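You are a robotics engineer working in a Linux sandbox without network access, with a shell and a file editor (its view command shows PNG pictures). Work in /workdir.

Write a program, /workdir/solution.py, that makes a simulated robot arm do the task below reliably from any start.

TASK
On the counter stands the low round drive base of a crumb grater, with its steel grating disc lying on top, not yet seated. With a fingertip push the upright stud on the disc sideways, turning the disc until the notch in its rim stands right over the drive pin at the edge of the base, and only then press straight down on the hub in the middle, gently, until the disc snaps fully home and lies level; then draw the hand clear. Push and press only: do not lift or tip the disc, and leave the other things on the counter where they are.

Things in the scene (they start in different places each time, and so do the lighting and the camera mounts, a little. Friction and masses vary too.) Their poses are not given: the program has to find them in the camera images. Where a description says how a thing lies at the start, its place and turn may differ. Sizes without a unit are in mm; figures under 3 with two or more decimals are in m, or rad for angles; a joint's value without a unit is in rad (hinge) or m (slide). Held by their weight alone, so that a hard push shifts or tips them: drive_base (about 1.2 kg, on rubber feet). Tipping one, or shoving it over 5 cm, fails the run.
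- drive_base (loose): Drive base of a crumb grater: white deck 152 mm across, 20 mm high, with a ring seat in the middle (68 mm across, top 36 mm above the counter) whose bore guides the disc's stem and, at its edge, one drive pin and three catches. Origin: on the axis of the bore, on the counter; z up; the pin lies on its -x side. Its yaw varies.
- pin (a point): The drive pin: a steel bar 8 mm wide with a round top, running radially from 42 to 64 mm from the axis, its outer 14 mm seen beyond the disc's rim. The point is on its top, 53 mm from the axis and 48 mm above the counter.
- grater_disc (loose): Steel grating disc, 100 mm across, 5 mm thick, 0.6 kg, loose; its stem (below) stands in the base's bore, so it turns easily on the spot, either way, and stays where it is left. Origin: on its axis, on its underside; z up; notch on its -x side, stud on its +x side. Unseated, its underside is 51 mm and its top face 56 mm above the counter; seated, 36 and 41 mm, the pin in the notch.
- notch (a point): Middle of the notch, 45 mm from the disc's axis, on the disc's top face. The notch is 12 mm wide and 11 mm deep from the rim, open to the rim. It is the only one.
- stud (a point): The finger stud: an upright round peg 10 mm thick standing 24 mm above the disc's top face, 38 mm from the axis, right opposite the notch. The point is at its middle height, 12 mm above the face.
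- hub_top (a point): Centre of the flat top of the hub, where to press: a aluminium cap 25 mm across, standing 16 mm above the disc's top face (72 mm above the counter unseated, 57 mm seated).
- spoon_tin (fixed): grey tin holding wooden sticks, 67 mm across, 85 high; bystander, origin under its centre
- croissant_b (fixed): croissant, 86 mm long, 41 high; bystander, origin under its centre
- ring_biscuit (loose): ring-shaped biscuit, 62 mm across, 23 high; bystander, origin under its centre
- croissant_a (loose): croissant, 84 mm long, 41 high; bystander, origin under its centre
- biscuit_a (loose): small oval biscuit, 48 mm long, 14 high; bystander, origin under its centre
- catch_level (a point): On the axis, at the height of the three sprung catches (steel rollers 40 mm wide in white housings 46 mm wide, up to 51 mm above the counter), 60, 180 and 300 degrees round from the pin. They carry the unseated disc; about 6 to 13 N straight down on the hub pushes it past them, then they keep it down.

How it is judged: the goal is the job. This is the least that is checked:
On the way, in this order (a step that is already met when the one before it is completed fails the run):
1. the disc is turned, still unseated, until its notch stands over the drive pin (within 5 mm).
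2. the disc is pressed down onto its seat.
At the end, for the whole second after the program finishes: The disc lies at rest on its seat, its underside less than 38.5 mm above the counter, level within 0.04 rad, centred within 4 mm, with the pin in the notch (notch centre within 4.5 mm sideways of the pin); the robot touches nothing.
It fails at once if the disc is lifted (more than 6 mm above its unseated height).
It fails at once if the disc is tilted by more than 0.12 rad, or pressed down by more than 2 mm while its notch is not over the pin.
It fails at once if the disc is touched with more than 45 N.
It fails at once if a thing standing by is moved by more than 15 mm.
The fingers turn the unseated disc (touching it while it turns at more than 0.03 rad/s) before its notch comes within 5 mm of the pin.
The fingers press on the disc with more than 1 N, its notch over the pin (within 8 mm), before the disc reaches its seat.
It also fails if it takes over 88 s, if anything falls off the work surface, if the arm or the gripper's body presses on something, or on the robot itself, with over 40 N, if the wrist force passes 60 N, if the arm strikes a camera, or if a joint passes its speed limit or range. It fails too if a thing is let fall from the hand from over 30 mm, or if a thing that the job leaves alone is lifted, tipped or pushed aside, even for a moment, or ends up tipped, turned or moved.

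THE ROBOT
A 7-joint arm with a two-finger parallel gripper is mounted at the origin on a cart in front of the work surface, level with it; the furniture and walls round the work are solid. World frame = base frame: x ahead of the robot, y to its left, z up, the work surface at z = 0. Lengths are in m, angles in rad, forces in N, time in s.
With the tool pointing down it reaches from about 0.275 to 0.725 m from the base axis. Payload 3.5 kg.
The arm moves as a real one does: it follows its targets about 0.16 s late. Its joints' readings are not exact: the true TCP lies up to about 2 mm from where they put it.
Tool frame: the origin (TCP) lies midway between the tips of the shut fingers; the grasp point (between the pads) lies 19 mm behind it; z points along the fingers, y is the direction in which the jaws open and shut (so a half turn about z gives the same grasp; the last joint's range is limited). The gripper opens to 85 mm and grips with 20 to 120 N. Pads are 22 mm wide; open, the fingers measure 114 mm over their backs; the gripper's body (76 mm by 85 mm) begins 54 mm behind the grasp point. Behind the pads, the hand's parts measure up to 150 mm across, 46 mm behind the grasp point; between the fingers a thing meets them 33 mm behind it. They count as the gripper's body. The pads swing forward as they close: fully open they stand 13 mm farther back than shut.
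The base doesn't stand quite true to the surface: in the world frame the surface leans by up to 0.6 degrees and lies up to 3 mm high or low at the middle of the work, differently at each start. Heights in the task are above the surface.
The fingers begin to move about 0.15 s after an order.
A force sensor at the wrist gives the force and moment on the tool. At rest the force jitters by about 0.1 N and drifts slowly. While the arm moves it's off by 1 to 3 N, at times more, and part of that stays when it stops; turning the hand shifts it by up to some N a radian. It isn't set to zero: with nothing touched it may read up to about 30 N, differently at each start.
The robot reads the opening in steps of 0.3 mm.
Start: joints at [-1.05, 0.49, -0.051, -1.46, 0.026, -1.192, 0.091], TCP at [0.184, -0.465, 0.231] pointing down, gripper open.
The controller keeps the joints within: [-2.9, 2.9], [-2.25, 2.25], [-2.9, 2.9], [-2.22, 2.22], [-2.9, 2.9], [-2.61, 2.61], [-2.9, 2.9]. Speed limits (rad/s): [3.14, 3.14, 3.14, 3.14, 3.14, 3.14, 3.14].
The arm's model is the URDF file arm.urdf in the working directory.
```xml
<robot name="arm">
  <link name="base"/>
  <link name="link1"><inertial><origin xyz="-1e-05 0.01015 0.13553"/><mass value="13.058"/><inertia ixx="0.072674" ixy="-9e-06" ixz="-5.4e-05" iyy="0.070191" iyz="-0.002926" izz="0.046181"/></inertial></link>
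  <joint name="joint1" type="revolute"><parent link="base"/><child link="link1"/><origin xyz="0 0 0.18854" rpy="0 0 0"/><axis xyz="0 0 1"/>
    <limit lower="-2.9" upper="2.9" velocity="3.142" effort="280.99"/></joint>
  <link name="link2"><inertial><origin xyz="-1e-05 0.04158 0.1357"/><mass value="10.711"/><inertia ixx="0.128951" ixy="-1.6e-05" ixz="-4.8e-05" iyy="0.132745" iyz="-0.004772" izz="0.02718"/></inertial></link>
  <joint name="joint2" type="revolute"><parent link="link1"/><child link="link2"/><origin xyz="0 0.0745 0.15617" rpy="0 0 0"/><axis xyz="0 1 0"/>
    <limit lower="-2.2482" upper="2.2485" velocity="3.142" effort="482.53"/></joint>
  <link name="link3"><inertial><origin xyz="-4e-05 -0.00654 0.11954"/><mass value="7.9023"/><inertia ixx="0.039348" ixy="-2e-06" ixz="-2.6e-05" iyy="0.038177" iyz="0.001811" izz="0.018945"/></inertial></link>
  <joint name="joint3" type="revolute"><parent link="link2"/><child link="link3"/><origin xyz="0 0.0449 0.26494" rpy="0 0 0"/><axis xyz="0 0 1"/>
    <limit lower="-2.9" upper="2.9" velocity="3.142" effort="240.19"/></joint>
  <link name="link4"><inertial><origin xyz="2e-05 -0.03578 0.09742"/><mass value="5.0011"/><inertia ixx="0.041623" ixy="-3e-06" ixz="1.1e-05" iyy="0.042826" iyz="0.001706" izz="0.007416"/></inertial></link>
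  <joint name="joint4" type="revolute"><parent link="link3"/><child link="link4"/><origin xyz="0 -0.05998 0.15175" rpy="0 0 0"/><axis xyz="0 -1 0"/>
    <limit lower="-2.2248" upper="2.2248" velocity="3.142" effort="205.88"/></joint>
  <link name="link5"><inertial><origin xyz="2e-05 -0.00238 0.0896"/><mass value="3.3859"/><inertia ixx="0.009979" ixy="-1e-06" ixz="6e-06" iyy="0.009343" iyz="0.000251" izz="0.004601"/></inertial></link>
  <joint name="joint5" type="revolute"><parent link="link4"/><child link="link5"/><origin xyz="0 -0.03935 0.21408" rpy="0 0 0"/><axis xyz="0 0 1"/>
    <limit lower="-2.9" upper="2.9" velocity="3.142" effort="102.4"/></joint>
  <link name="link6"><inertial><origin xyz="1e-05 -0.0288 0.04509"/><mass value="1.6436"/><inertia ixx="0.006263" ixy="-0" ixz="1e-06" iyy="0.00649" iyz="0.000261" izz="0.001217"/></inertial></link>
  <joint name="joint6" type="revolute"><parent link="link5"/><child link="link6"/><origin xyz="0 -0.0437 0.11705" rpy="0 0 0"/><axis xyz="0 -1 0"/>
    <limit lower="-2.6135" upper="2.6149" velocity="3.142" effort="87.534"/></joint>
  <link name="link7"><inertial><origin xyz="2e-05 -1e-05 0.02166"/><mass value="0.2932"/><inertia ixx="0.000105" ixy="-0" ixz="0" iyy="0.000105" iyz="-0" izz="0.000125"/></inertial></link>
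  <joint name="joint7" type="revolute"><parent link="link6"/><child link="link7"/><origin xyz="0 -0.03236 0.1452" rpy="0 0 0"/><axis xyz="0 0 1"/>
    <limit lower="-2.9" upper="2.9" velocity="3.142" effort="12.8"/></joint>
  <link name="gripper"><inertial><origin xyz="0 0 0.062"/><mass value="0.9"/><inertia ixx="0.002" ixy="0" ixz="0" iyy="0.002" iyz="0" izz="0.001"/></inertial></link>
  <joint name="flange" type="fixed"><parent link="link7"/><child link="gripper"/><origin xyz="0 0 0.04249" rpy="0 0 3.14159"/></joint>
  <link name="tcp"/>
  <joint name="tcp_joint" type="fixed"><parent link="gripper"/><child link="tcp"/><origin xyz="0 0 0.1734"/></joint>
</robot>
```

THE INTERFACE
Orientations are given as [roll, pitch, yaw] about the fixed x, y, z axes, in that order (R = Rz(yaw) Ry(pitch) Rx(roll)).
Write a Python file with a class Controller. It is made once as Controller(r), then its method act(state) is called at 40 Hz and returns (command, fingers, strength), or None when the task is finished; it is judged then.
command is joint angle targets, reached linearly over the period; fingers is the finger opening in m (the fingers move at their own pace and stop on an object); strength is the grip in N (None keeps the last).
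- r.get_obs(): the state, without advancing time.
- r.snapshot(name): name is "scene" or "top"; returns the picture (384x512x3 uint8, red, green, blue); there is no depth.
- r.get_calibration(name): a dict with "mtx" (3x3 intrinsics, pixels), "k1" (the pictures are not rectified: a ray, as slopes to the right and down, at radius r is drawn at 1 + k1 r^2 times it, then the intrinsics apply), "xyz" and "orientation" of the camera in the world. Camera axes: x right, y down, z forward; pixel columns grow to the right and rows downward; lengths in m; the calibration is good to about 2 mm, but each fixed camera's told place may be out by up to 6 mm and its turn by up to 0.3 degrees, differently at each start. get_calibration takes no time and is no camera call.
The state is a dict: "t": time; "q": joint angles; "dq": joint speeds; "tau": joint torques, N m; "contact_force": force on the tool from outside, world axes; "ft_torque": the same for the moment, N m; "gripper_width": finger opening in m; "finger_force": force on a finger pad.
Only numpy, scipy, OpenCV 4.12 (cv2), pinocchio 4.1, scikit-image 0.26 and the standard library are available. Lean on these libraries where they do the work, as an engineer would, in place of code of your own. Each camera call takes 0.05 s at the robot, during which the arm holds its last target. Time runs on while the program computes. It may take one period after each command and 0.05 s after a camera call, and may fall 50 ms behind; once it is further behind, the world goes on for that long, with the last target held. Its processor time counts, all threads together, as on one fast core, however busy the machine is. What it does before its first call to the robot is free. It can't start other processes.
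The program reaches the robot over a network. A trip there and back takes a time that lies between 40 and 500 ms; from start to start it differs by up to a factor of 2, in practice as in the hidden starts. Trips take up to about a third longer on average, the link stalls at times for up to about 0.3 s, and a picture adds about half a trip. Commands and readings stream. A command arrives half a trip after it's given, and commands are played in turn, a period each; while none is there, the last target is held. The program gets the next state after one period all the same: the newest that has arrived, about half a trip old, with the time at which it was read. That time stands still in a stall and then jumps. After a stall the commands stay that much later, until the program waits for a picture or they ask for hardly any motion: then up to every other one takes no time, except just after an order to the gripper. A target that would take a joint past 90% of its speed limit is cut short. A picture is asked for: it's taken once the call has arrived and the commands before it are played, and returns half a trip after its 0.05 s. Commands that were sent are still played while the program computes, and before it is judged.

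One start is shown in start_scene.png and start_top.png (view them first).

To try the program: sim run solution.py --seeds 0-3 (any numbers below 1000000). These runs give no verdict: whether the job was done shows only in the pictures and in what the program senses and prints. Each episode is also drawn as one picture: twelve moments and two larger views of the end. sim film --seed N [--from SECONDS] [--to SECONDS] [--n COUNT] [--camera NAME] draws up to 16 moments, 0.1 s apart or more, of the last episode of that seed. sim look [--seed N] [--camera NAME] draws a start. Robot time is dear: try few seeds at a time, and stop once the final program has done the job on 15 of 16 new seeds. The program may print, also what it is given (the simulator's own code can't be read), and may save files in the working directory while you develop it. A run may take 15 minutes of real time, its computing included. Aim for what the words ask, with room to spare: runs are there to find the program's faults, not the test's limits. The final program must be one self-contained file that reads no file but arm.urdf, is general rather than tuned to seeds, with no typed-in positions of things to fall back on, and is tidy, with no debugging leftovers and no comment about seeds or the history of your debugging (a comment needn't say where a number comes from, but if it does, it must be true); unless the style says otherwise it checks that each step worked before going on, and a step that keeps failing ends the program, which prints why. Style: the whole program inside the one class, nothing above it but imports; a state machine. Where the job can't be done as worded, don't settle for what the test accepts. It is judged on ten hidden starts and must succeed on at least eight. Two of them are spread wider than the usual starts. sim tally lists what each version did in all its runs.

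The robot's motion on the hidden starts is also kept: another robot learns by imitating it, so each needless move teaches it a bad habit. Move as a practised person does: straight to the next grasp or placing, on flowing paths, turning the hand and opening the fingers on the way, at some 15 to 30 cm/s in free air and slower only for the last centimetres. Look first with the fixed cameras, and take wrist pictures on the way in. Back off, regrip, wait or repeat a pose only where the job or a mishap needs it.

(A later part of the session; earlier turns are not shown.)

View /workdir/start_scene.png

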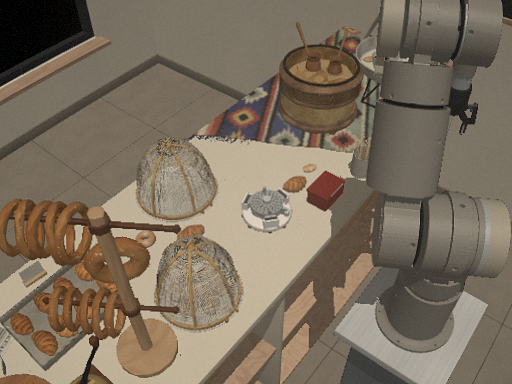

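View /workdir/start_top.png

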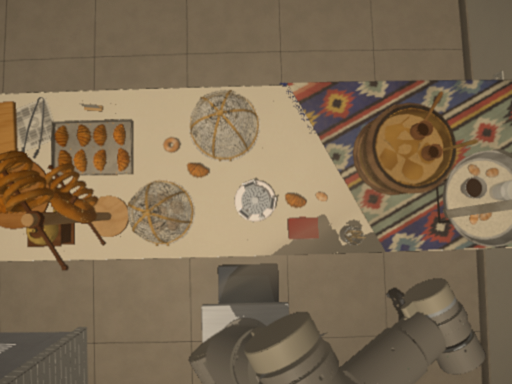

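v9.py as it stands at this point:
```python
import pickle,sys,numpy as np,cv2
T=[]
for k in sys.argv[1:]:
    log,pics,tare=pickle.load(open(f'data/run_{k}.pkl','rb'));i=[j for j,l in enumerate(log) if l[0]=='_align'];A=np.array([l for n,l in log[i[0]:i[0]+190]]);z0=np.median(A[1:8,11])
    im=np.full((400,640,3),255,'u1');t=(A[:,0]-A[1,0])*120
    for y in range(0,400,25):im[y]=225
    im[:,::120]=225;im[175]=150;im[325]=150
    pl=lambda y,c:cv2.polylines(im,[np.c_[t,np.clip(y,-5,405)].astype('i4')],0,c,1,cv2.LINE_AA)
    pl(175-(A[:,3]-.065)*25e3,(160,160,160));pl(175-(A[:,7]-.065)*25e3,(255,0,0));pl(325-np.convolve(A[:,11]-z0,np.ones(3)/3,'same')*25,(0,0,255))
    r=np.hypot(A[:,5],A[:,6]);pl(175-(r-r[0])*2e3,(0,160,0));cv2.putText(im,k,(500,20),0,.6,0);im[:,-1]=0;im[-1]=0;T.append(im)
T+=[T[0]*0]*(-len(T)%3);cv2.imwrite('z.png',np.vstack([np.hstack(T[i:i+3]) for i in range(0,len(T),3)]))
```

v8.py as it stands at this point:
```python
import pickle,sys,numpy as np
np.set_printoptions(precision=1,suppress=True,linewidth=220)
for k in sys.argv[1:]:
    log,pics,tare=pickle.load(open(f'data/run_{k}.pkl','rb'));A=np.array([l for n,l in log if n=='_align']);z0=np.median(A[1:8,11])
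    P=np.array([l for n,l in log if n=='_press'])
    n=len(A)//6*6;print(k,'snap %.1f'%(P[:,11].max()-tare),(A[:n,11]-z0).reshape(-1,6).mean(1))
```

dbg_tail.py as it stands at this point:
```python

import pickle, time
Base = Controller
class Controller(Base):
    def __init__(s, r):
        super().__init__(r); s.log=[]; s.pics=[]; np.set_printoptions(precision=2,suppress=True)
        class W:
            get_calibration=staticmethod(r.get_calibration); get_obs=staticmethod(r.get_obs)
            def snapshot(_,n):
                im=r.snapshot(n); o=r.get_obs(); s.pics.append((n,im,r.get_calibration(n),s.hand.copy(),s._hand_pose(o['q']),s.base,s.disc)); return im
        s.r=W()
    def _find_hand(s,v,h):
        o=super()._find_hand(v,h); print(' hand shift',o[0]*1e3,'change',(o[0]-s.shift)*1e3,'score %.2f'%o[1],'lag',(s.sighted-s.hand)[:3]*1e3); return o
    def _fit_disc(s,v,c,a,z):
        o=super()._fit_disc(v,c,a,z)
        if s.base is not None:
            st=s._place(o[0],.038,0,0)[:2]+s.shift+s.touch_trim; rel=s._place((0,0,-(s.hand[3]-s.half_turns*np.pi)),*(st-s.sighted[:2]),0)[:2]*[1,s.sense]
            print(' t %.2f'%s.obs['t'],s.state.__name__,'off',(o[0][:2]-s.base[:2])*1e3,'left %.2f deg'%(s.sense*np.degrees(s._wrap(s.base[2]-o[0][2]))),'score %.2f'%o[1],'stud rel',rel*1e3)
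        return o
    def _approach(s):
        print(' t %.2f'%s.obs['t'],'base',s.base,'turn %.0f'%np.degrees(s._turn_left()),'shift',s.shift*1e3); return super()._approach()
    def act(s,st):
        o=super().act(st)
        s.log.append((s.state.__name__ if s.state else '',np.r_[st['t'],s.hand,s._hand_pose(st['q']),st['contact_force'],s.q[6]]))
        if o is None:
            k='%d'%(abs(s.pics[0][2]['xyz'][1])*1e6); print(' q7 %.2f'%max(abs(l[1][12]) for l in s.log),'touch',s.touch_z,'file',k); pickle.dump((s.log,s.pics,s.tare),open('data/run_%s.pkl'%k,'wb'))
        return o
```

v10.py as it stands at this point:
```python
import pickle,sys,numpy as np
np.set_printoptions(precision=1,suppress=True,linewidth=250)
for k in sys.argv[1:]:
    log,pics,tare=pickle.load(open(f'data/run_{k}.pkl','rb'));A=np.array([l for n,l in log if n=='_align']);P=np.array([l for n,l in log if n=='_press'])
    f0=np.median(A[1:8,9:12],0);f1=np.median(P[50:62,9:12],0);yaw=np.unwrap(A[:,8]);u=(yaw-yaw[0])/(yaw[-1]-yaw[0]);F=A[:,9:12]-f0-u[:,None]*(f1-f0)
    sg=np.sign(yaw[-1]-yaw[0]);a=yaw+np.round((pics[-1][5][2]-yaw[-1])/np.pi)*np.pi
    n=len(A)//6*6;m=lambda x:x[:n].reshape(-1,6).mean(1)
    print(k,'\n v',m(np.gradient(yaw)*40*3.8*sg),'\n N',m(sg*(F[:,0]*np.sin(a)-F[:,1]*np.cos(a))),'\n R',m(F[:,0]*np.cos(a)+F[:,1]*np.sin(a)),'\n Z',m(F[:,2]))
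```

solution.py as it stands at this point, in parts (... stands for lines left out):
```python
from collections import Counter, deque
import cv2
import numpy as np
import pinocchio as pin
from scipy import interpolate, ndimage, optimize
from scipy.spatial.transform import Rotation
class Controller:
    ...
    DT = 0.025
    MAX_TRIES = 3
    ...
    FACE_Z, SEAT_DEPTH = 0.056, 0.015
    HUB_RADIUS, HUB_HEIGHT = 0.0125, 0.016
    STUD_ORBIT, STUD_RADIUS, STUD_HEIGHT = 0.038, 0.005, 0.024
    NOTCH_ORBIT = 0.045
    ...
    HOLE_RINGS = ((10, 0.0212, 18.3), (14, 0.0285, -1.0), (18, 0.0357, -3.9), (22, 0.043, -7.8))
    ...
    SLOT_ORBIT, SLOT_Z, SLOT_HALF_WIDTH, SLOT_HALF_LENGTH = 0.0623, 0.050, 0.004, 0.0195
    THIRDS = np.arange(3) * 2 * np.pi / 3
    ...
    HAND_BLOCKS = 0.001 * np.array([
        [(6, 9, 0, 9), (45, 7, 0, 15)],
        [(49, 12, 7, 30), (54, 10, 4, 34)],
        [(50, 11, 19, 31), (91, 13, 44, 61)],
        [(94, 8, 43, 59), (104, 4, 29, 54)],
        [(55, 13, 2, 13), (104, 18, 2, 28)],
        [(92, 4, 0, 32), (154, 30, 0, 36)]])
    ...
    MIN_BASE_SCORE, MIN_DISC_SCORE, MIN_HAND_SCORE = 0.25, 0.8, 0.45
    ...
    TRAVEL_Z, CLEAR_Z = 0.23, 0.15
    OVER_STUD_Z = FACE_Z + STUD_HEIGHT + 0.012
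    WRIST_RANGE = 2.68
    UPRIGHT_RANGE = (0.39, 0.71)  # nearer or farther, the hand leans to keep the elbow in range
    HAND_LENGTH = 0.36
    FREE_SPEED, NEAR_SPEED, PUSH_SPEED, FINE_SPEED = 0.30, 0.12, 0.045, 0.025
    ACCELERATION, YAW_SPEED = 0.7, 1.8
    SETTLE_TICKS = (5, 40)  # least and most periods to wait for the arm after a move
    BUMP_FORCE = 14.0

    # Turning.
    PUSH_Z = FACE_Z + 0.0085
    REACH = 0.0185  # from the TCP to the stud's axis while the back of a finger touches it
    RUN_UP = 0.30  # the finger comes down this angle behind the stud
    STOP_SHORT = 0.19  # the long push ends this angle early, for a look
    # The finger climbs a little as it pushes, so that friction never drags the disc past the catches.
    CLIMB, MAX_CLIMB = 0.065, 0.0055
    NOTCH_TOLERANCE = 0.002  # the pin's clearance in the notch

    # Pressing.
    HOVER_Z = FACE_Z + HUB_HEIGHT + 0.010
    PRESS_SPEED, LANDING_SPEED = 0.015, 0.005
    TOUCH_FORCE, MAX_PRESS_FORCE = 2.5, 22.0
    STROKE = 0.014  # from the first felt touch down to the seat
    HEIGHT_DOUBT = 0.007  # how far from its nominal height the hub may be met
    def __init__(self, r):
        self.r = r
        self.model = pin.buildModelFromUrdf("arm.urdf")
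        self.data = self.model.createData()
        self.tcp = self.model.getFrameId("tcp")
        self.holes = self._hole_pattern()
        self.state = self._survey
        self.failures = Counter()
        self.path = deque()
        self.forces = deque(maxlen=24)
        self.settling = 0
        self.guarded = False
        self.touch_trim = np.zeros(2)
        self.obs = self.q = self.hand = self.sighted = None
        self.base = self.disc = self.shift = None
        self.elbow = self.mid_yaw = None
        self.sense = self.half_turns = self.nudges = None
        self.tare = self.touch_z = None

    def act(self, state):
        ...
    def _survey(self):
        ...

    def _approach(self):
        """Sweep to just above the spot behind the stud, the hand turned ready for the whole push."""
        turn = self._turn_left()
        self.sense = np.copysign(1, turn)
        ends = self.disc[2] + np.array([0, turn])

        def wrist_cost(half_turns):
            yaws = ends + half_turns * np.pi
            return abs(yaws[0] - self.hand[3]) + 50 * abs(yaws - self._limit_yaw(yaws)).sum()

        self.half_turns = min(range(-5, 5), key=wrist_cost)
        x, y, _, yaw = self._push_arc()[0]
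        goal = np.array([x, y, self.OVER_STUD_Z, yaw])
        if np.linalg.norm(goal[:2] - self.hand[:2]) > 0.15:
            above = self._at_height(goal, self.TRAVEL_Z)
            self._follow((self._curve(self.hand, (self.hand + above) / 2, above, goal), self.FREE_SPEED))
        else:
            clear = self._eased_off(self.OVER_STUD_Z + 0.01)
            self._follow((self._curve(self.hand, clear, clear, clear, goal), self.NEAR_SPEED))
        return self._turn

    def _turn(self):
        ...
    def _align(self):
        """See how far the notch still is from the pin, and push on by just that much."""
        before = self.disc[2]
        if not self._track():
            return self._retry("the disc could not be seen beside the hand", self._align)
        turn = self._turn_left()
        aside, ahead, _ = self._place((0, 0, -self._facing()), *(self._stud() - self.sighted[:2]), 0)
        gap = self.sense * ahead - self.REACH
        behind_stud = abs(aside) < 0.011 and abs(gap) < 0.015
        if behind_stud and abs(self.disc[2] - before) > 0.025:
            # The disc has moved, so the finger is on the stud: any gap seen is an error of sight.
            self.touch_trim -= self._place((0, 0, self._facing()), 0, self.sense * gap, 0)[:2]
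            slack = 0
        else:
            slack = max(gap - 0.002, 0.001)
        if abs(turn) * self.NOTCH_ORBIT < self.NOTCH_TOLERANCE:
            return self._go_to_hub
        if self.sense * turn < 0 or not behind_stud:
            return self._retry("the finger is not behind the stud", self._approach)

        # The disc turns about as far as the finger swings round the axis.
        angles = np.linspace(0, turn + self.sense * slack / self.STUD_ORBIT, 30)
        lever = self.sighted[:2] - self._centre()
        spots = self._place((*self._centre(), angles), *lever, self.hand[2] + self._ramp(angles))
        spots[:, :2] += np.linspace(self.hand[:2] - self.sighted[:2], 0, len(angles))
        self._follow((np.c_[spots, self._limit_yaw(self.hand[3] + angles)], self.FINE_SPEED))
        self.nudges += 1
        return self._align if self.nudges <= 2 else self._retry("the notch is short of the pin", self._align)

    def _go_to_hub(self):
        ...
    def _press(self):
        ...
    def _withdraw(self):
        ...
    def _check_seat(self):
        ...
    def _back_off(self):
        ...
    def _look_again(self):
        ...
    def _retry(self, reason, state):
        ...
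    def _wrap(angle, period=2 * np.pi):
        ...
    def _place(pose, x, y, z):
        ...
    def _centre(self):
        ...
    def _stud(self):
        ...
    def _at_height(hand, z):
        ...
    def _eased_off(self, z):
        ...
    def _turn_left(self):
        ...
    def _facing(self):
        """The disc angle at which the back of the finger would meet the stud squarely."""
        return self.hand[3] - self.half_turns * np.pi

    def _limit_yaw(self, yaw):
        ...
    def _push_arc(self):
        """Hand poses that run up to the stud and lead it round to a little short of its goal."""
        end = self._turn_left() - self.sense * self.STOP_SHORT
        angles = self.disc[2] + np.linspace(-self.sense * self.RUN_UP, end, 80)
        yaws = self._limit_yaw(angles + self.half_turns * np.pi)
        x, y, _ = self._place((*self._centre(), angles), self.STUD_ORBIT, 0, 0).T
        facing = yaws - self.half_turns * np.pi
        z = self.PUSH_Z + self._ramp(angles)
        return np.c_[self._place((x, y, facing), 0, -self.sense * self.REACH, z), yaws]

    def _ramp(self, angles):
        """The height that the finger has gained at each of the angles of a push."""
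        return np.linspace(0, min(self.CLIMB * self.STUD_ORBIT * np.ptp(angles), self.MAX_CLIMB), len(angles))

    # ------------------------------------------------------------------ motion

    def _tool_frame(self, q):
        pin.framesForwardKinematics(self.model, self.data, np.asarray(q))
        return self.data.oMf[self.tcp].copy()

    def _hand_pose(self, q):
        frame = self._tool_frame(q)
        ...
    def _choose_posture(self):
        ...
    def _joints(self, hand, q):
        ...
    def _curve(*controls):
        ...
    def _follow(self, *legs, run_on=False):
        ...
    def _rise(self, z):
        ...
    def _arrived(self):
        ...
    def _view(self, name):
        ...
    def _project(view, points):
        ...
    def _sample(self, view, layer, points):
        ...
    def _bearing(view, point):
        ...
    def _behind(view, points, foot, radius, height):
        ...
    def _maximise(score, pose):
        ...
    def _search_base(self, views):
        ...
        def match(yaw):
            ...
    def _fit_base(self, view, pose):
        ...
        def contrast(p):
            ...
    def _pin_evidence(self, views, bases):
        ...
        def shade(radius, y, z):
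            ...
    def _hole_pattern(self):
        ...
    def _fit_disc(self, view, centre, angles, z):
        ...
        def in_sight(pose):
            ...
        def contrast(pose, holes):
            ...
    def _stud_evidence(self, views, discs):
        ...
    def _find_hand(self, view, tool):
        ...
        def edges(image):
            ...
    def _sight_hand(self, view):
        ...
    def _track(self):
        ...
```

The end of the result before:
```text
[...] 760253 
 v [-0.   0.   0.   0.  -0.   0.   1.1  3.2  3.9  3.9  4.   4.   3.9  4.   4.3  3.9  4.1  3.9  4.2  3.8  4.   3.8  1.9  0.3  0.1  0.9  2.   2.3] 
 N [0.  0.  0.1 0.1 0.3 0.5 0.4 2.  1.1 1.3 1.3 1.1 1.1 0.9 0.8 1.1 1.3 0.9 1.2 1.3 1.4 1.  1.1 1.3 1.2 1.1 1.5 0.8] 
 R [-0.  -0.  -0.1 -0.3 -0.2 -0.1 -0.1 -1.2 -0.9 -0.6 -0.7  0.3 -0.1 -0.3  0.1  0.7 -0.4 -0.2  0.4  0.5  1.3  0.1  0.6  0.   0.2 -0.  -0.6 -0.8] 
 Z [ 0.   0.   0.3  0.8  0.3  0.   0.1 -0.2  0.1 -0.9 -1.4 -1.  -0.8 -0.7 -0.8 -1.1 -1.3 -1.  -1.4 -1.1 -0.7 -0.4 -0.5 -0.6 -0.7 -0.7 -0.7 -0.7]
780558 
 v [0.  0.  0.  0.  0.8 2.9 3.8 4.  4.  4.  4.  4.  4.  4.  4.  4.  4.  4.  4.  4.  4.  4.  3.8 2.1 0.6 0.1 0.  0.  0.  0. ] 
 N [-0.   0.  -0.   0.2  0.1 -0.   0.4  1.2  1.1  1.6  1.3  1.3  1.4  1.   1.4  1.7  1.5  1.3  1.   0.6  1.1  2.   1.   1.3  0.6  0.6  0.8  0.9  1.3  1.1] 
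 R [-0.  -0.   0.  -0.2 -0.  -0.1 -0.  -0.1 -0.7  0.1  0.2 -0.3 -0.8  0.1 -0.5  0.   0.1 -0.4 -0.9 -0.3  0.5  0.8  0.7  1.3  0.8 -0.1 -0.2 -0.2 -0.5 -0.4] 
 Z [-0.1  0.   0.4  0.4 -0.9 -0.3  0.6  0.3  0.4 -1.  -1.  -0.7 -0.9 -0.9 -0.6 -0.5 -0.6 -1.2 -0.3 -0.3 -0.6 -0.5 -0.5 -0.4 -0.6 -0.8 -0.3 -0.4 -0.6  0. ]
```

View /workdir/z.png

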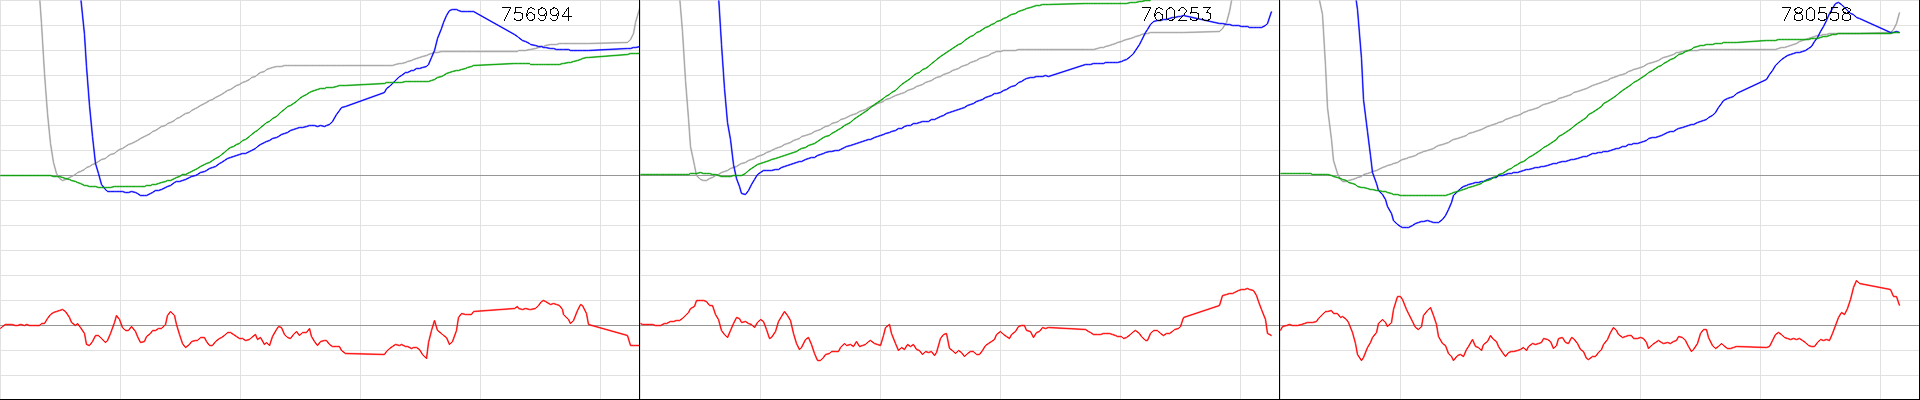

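```bash
cd /workdir; cat edh.py - > ed7.py <<'E'
rep("    PUSH_Z = FACE_Z + 0.0085\n","")
rep("    CLIMB, MAX_CLIMB = 0.065, 0.0055\n","    PUSH_Z, MAX_PUSH_Z, CLIMB = FACE_Z + 0.0078, FACE_Z + 0.0118, 0.06\n")
between("        z = self.PUSH_Z + self._ramp","\n    # ------------------------------------------------------------------ motion",'''        z = self._ramp(self.PUSH_Z, angles)
        return np.c_[self._place((x, y, facing), 0, -self.sense * self.REACH, z), yaws]

    def _ramp(self, z, angles):
        """The fingertip's height at each angle of a push that begins at height `z`."""
        end = min(z + self.CLIMB * self.STUD_ORBIT * np.ptp(angles), self.MAX_PUSH_Z)
        return np.linspace(z, end, len(angles))
''')
rep("self.hand[2] + self._ramp(angles)","self._ramp(self.hand[2], angles)")
rep("        turn = self._turn_left()\n        aside,","""        if np.linalg.norm(self.disc[:2] - self.base[:2]) > 0.0016:
            print("Warning: the disc seems to have sunk or shifted before the press.")
        turn = self._turn_left()
        aside,""")
open('solution.py','w').write(s)
E
python3 ed7.py; cat solution.py dbg_tail.py > dbg.py; sim run dbg.py --seeds 1000,4,6,3 | grep -v "hand shift\|_check_seat\|drawn" | tee o.txt; k=$(grep -o 'file [0-9]*' o.txt | cut -d' ' -f2); python3 v9.py $k; python3 v8.py $k
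```

View /workdir/z.png

```text
seed 1000: ran (22.47 s, 0.07 s of it while the program computed)
  peaks (forces smoothed over 0.04 s; joint_speed as a share of its limit): {'wrist_N': 6.59, 'joint_speed': 0.6}
  printed:
     t 0.00 base [0.51 0.06 5.69] turn 107 shift [0.8  3.76]
     t 6.88 _align off [0.47 0.29] left 12.65 deg score 2.26 stud rel [ 1.85 17.52]
     t 7.91 _align off [0.01 0.48] left 7.37 deg score 2.14 stud rel [-0.2  13.13]
     t 8.88 _align off [-1.86  5.09] left 79.80 deg score 1.28 stud rel [-39.64 -10.85]
    Warning: the disc seems to have sunk or shifted before the press.
    Trying again: the finger is not behind the stud.
     t 8.88 base [0.51 0.06 5.69] turn 80 shift [-3.32  4.63]
     t 13.95 _align off [-0.74 -0.64] left 81.26 deg score 0.80 stud rel [-19.56 -18.65]
    Trying again: the disc could not be seen beside the hand.
     t 13.95 _align off [-0.31 -0.63] left 81.32 deg score 0.87 stud rel [-18.88 -19.08]
    Trying again: the finger is not behind the stud.
     t 13.95 base [0.51 0.06 5.69] turn 81 shift [-3.27  4.61]
     t 19.20 _align off [-0.14  0.09] left 80.57 deg score 0.72 stud rel [-24.15 -14.88]
    Trying again: the disc could not be seen beside the hand.
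     t 19.20 _align off [-0.17  0.2 ] left 80.29 deg score 0.65 stud rel [-23.87 -15.25]
    Trying again: the disc could not be seen beside the hand.
     t 19.20 _align off [0.09 0.25] left 80.38 deg score 0.67 stud rel [-24.47 -15.07]
    Giving up: the disc could not be seen beside the hand.
     q7 2.40 touch None file 756994
seed 4: ran (12.09 s, 0.07 s of it while the program computed)
  peaks (forces smoothed over 0.04 s; joint_speed as a share of its limit): {'wrist_N': 5.97, 'joint_speed': 0.32}
  printed:
     t 0.00 base [ 0.57 -0.09  5.45] turn -85 shift [-3.56  2.38]
     t 6.01 _align off [0. 0.] left 9.13 deg score 1.81 stud rel [ 3.53 20.67]
     t 6.89 _align off [-0.06  0.01] left 1.57 deg score 1.57 stud rel [ 2.37 17.44]
    Disc seated, notch 0.3 mm from the pin.
     q7 0.96 touch 0.07445921725173929 file 775069
seed 6: ran (13.25 s, 0.08 s of it while the program computed)
  peaks (forces smoothed over 0.04 s; joint_speed as a share of its limit): {'wrist_N': 7.16, 'joint_speed': 0.37}
  printed:
     t 0.00 base [ 0.53 -0.03  6.03] turn -130 shift [-4.7  -0.56]
     t 7.04 _align off [ 0.24 -0.5 ] left 7.77 deg score 2.33 stud rel [ 2.29 22.48]
     t 7.90 _align off [ 0.1  -0.33] left 1.20 deg score 2.20 stud rel [ 0.08 17.33]
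    Disc seated, notch 0.1 mm from the pin.
     q7 2.11 touch 0.07404632496834501 file 776677
seed 3: ran (13.51 s, 0.07 s of it while the program computed)
  peaks (forces smoothed over 0.04 s; joint_speed as a share of its limit): {'wrist_N': 7.24, 'joint_speed': 0.34}
  printed:
     t 0.00 base [ 0.55 -0.    0.17] turn -80 shift [-1.51 -3.43]
     t 6.42 _align off [0.38 0.12] left 15.49 deg score 1.92 stud rel [ 0.84 16.28]
     t 7.58 _align off [ 0.1  -0.11] left 2.36 deg score 1.64 stud rel [-1.41 18.09]
    Disc seated, notch 0.0 mm from the pin.
     q7 1.54 touch 0.06876268229217666 file 758910
4 run
Traceback (most recent call last):
  File "/workdir/v8.py", line 6, in <module>
    n=len(A)//6*6;print(k,'snap %.1f'%(P[:,11].max()-tare),(A[:n,11]-z0).reshape(-1,6).mean(1))
                                       ~^^^^^^
IndexError: too many indices for array: array is 1-dimensional, but 2 were indexed
```

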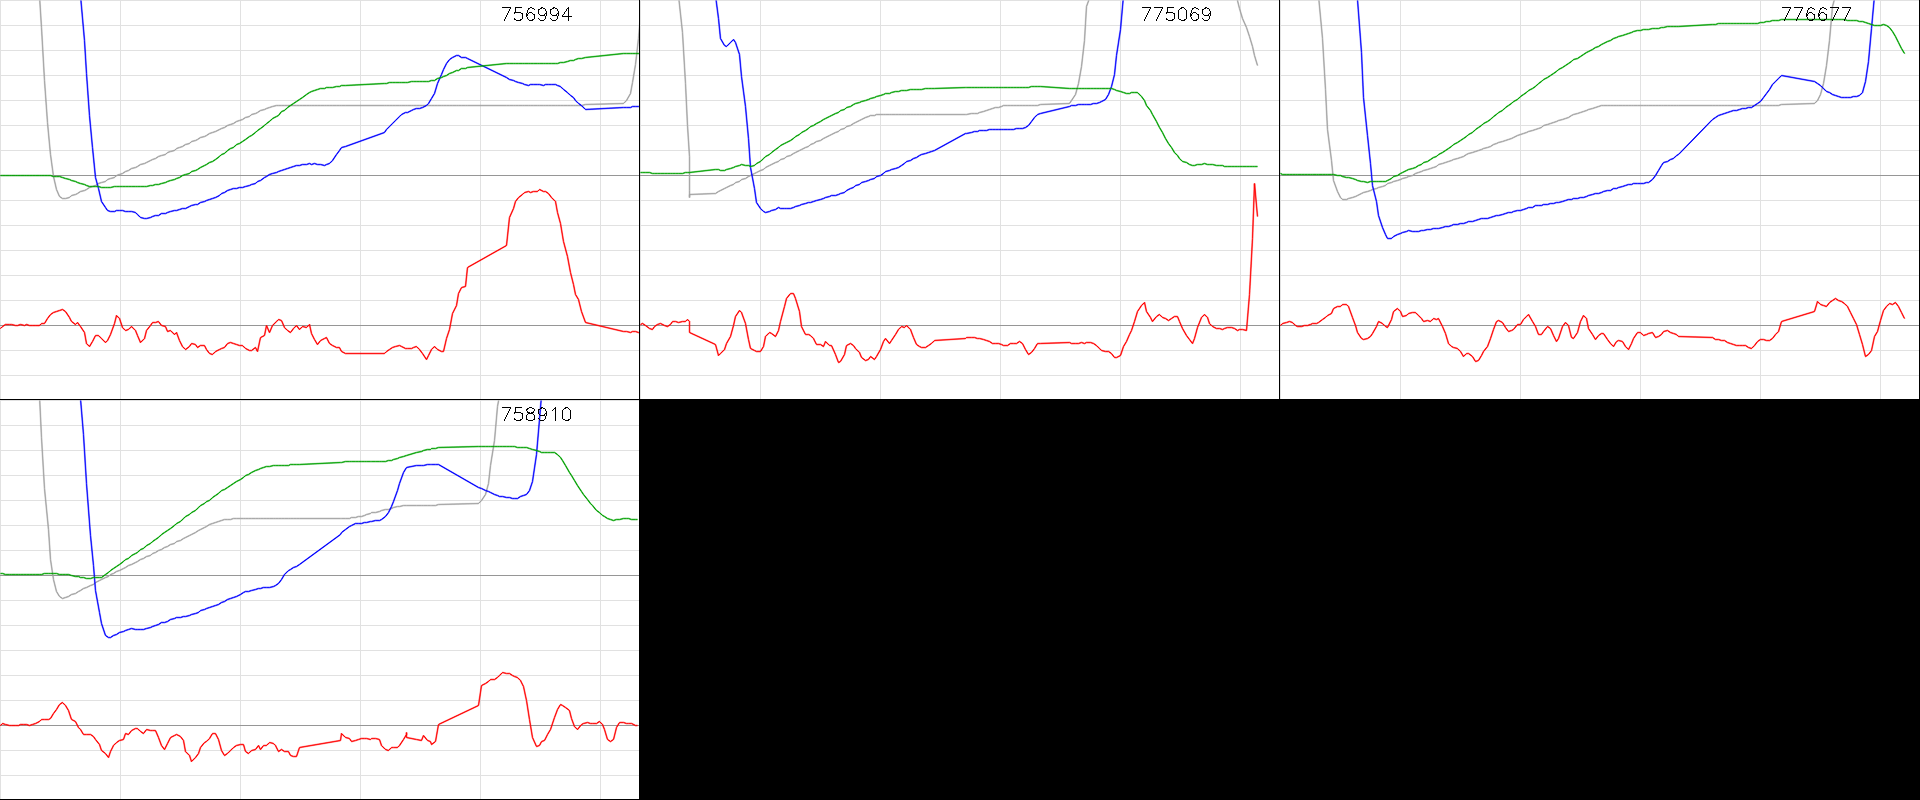

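```bash
cd /workdir; cat edh.py - > ed8.py <<'E'
rep("def wrist_cost(half_turns):\n            yaws = ends + half_turns * np.pi","def wrist_cost(offset):\n            yaws = ends + offset")
rep("        self.half_turns = min(range(-5, 5), key=wrist_cost)","""        # Push with the plain side of the pads; the fingers' backs have a ledge that can catch the stud.
        self.yaw_offset = min(np.arange(-4.5, 5) * np.pi, key=wrist_cost)""")
s=s.replace("self.half_turns * np.pi","self.yaw_offset").replace("self.half_turns","self.yaw_offset")
rep("REACH = 0.0185  # from the TCP to the stud's axis while the back of a finger touches it","REACH = 0.016  # from the TCP to the stud's axis while the side of the pads touches it")
rep("the back of the finger would","the side of the pads would")
rep("FACE_Z + 0.0078, FACE_Z + 0.0118, 0.06","FACE_Z + 0.0085, FACE_Z + 0.0135, 0.06")
between("        lever = self.sighted","        self.nudges += 1",'''        yaws = self._limit_yaw(self.hand[3] + angles)
        x, y, _ = self._place((*self._centre(), self.disc[2] + angles), self.STUD_ORBIT, 0, 0).T
        from_stud = self.sighted[:2] - self._stud()
        spots = self._place((x, y, yaws - yaws[0]), *from_stud, self._ramp(self.hand[2], angles))
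        spots[:, :2] += np.linspace(self.hand[:2] - self.sighted[:2], 0, len(angles))
        self._follow((np.c_[spots, yaws], self.FINE_SPEED))
''')
rep("# The disc turns about as far as the finger swings round the axis.","# Carry the fingertip on round the axis from where it really is, keeping its place at the stud.")
open('solution.py','w').write(s)
E
python3 ed8.py; sed -i 's/s.half_turns\*np.pi/s.yaw_offset/' dbg_tail.py; sed -i 's|a=yaw+np.round((pics\[-1\]\[5\]\[2\]-yaw\[-1\])/np.pi)\*np.pi|a=yaw+(np.floor((pics[-1][5][2]-yaw[-1])/np.pi)+.5)*np.pi|' v10.py; sed -i 's/+190/+230/; s/120/100/g' v9.py;  cat solution.py dbg_tail.py > dbg.py; sim run dbg.py --seeds 1000,4,68,70 | grep -v "_check_seat\|drawn" | tee o.txt; k=$(grep -o 'file [0-9]*' o.txt | cut -d' ' -f2); python3 v9.py $k; python3 v10.py $k
```

View /workdir/z.png

```text
seed 1000: ran (13.89 s, 0.07 s of it while the program computed)
  peaks (forces smoothed over 0.04 s; joint_speed as a share of its limit): {'wrist_N': 6.17, 'joint_speed': 0.37}
  printed:
     t 0.00 base [0.51 0.06 5.69] turn 107 shift [0.8  3.76]
     hand shift [-3.08  5.15] change [-3.87  1.38] score 0.79 lag [0.35 0.1  0.59]
     hand shift [-4.82  4.99] change [-1.74 -0.16] score 0.83 lag [-0.72 -0.18 -1.03]
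     t 6.87 _align off [0.41 0.07] left 12.51 deg score 2.21 stud rel [-0.52 14.55]
     hand shift [-5.26  5.46] change [-0.44  0.47] score 0.80 lag [ 0.65 -0.21  0.87]
     t 7.92 _align off [ 0.53 -0.01] left -1.90 deg score 2.35 stud rel [-1.64 17.26]
    Disc seated, notch 0.6 mm from the pin.
     q7 1.59 touch 0.06756169232169124 file 756994
seed 4: ran (12.09 s, 0.07 s of it while the program computed)
  peaks (forces smoothed over 0.04 s; joint_speed as a share of its limit): {'wrist_N': 6.22, 'joint_speed': 0.32}
  printed:
     t 0.00 base [ 0.57 -0.09  5.45] turn -85 shift [-3.56  2.38]
     hand shift [ 1.34 -2.49] change [ 4.9  -4.87] score 0.81 lag [ 0.52 -0.34  1.23]
     hand shift [ 0.11 -1.81] change [-1.23  0.67] score 0.79 lag [-0.24  0.58 -0.83]
     t 5.92 _align off [ 0.02 -0.  ] left 9.57 deg score 1.78 stud rel [-0.84 17.37]
     hand shift [-0.75 -1.57] change [-0.86  0.24] score 0.86 lag [ 0.47 -0.44  0.12]
     t 6.88 _align off [-0.07  0.08] left 0.91 deg score 1.49 stud rel [-2.37 15.9 ]
    Disc seated, notch 0.2 mm from the pin.
     q7 2.54 touch 0.07444946349189457 file 775069
seed 68: ran (13.98 s, 0.07 s of it while the program computed)
  peaks (forces smoothed over 0.04 s; joint_speed as a share of its limit): {'wrist_N': 6.07, 'joint_speed': 0.38}
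  printed:
     t 0.00 base [0.53 0.03 0.25] turn 173 shift [3.39 3.04]
     hand shift [-1.88  0.12] change [-5.27 -2.92] score 0.82 lag [ 0.51 -0.13  1.06]
     hand shift [-1.58 -0.39] change [ 0.3  -0.51] score 0.83 lag [-0.79 -0.33 -1.29]
     t 7.59 _align off [0.13 0.03] left 12.86 deg score 2.35 stud rel [ 1.18 14.47]
     hand shift [-2.39 -0.18] change [-0.8   0.21] score 0.84 lag [0.65 0.04 0.91]
     t 8.57 _align off [0.1  0.04] left 0.75 deg score 2.35 stud rel [-0.21 16.1 ]
    Disc seated, notch 0.3 mm from the pin.
     q7 1.87 touch 0.07212130216606999 file 780558
seed 70: ran (12.67 s, 0.07 s of it while the program computed)
  peaks (forces smoothed over 0.04 s; joint_speed as a share of its limit): {'wrist_N': 6.29, 'joint_speed': 0.35}
  printed:
     t 0.00 base [ 0.47 -0.03  0.93] turn -35 shift [-0.48 -2.88]
     hand shift [ -1.72 -10.98] change [-1.24 -8.1 ] score 0.72 lag [0.46 0.24 0.59]
     hand shift [ -1.34 -10.84] change [0.38 0.13] score 0.80 lag [-0.86 -0.36 -0.99]
     t 5.46 _align off [0.43 0.63] left 15.46 deg score 2.38 stud rel [ 1.62 13.97]
     hand shift [ -1.67 -11.18] change [-0.33 -0.34] score 0.79 lag [0.7  0.57 0.81]
     t 6.62 _align off [0.5  0.23] left 0.76 deg score 2.56 stud rel [-0.02 15.65]
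    Disc seated, notch 0.0 mm from the pin.
     q7 0.88 touch 0.06747897630741509 file 767314
4 run
756994 
 v [ 0.   0.  -0.   0.   0.5  2.7  3.6  4.2  3.9  4.   4.3  4.   4.3  4.2  4.1  4.1  3.7  1.7  0.5  0.1  0.   0.4  1.5  2.1] 
 N [-0.  -0.  -0.  -0.  -0.1  0.2  0.   0.3  2.2  1.6  1.4  1.5  1.8  2.1  2.2  1.6  0.7  0.6  1.1  1.   1.1  1.   1.1  0.9] 
 R [ 0.   0.   0.1 -0.1  0.2  0.2  0.  -0.6 -0.6  0.2  0.6  0.7 -0.2  1.1  1.2  0.8  0.8 -0.2 -0.4 -0.7 -0.7 -0.5 -0.8 -0.5] 
 Z [-0.1 -0.1 -0.   0.6 -0.2 -0.7 -0.1 -0.4 -0.2 -0.7 -1.4 -1.2 -1.1 -0.8 -1.1 -0.9 -1.4 -1.1 -1.5 -1.6 -1.5 -1.8 -1.6 -1.5]
775069 
 v [-0.  -0.  -0.  -0.   0.1  0.4  2.5  3.8  4.1  4.1  4.1  4.1  4.1  4.1  4.1  3.3  1.4  0.1  1.   1.9] 
 N [-0.   0.   0.3  0.4  0.1  0.   0.5  0.3  0.7  1.2  1.7  1.   0.7  0.9  0.9  0.3  0.8  0.8  1.2  1. ] 
 R [-0.  -0.1 -0.2 -0.6 -0.4 -0.2 -0.3 -0.1 -1.1 -1.1 -1.  -0.9 -1.6 -0.7 -0.4 -0.5 -0.3 -0.3 -0.6 -0.4] 
 Z [-0.   0.1  0.2  0.1 -0.4  0.1 -0.5 -0.2  0.7 -0.1 -0.7 -0.8 -0.7 -0.9 -0.1 -0.2 -0.7 -0.8 -0.6 -0.7]
780558 
 v [-0.   0.   0.   0.   0.8  3.   3.9  4.1  4.2  4.1  4.1  4.1  4.1  4.1  4.1  4.1  4.1  4.1  4.1  4.1  4.1  4.1  4.1  3.5  1.4  0.3  0.1  0.   0.7  1.9  2. ] 
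 N [-0.   0.1 -0.   0.2  0.2 -0.  -0.1  1.1  0.8  1.2  1.   0.7  0.6  0.6  0.4  1.   0.6  0.6  0.1  0.3  0.2  1.6  0.7  0.8  0.4  0.7  0.7  0.7  1.   0.9  0.6] 
 R [ 0.  -0.   0.1 -0.2 -0.1 -0.1 -0.2 -0.4 -1.  -0.  -0.2 -0.4 -1.  -0.2 -0.5 -0.2 -0.  -1.  -0.9 -0.2  0.7  0.7  0.5  0.9  0.9 -0.1 -0.4 -0.2 -0.2  0.2 -0.1] 
 Z [-0.1  0.1  0.4  0.5 -0.7 -0.4  0.4  0.5  0.1 -0.9 -1.1 -0.8 -0.9 -1.  -0.7 -0.6 -0.4 -0.5 -0.3 -0.3 -0.4 -0.6 -0.3 -0.6 -0.6 -0.6 -0.6 -0.7 -1.  -0.6 -0.5]
767314 
 v [ 0.   0.  -0.  -0.   0.3  2.2  3.6  4.2  4.   2.8  0.9  0.2 -0.   0.   0.7  1.9  2.3] 
 N [-0.1 -0.  -0.  -0.2 -0.   0.3 -0.3  0.6  2.3  1.3  1.3  1.2  1.1  1.2  1.2  1.4  1.2] 
 R [ 0.  -0.  -0.1  0.4 -0.1 -0.4 -0.3  0.4  1.6  1.7  1.4 -0.1 -0.5 -0.2 -0.  -0.6 -1. ] 
 Z [-0.1  0.   0.1  0.8  0.2 -0.6 -0.4 -0.2  0.5 -0.6 -0.9 -1.  -1.2 -1.3 -1.5 -1.2 -0.8]
```

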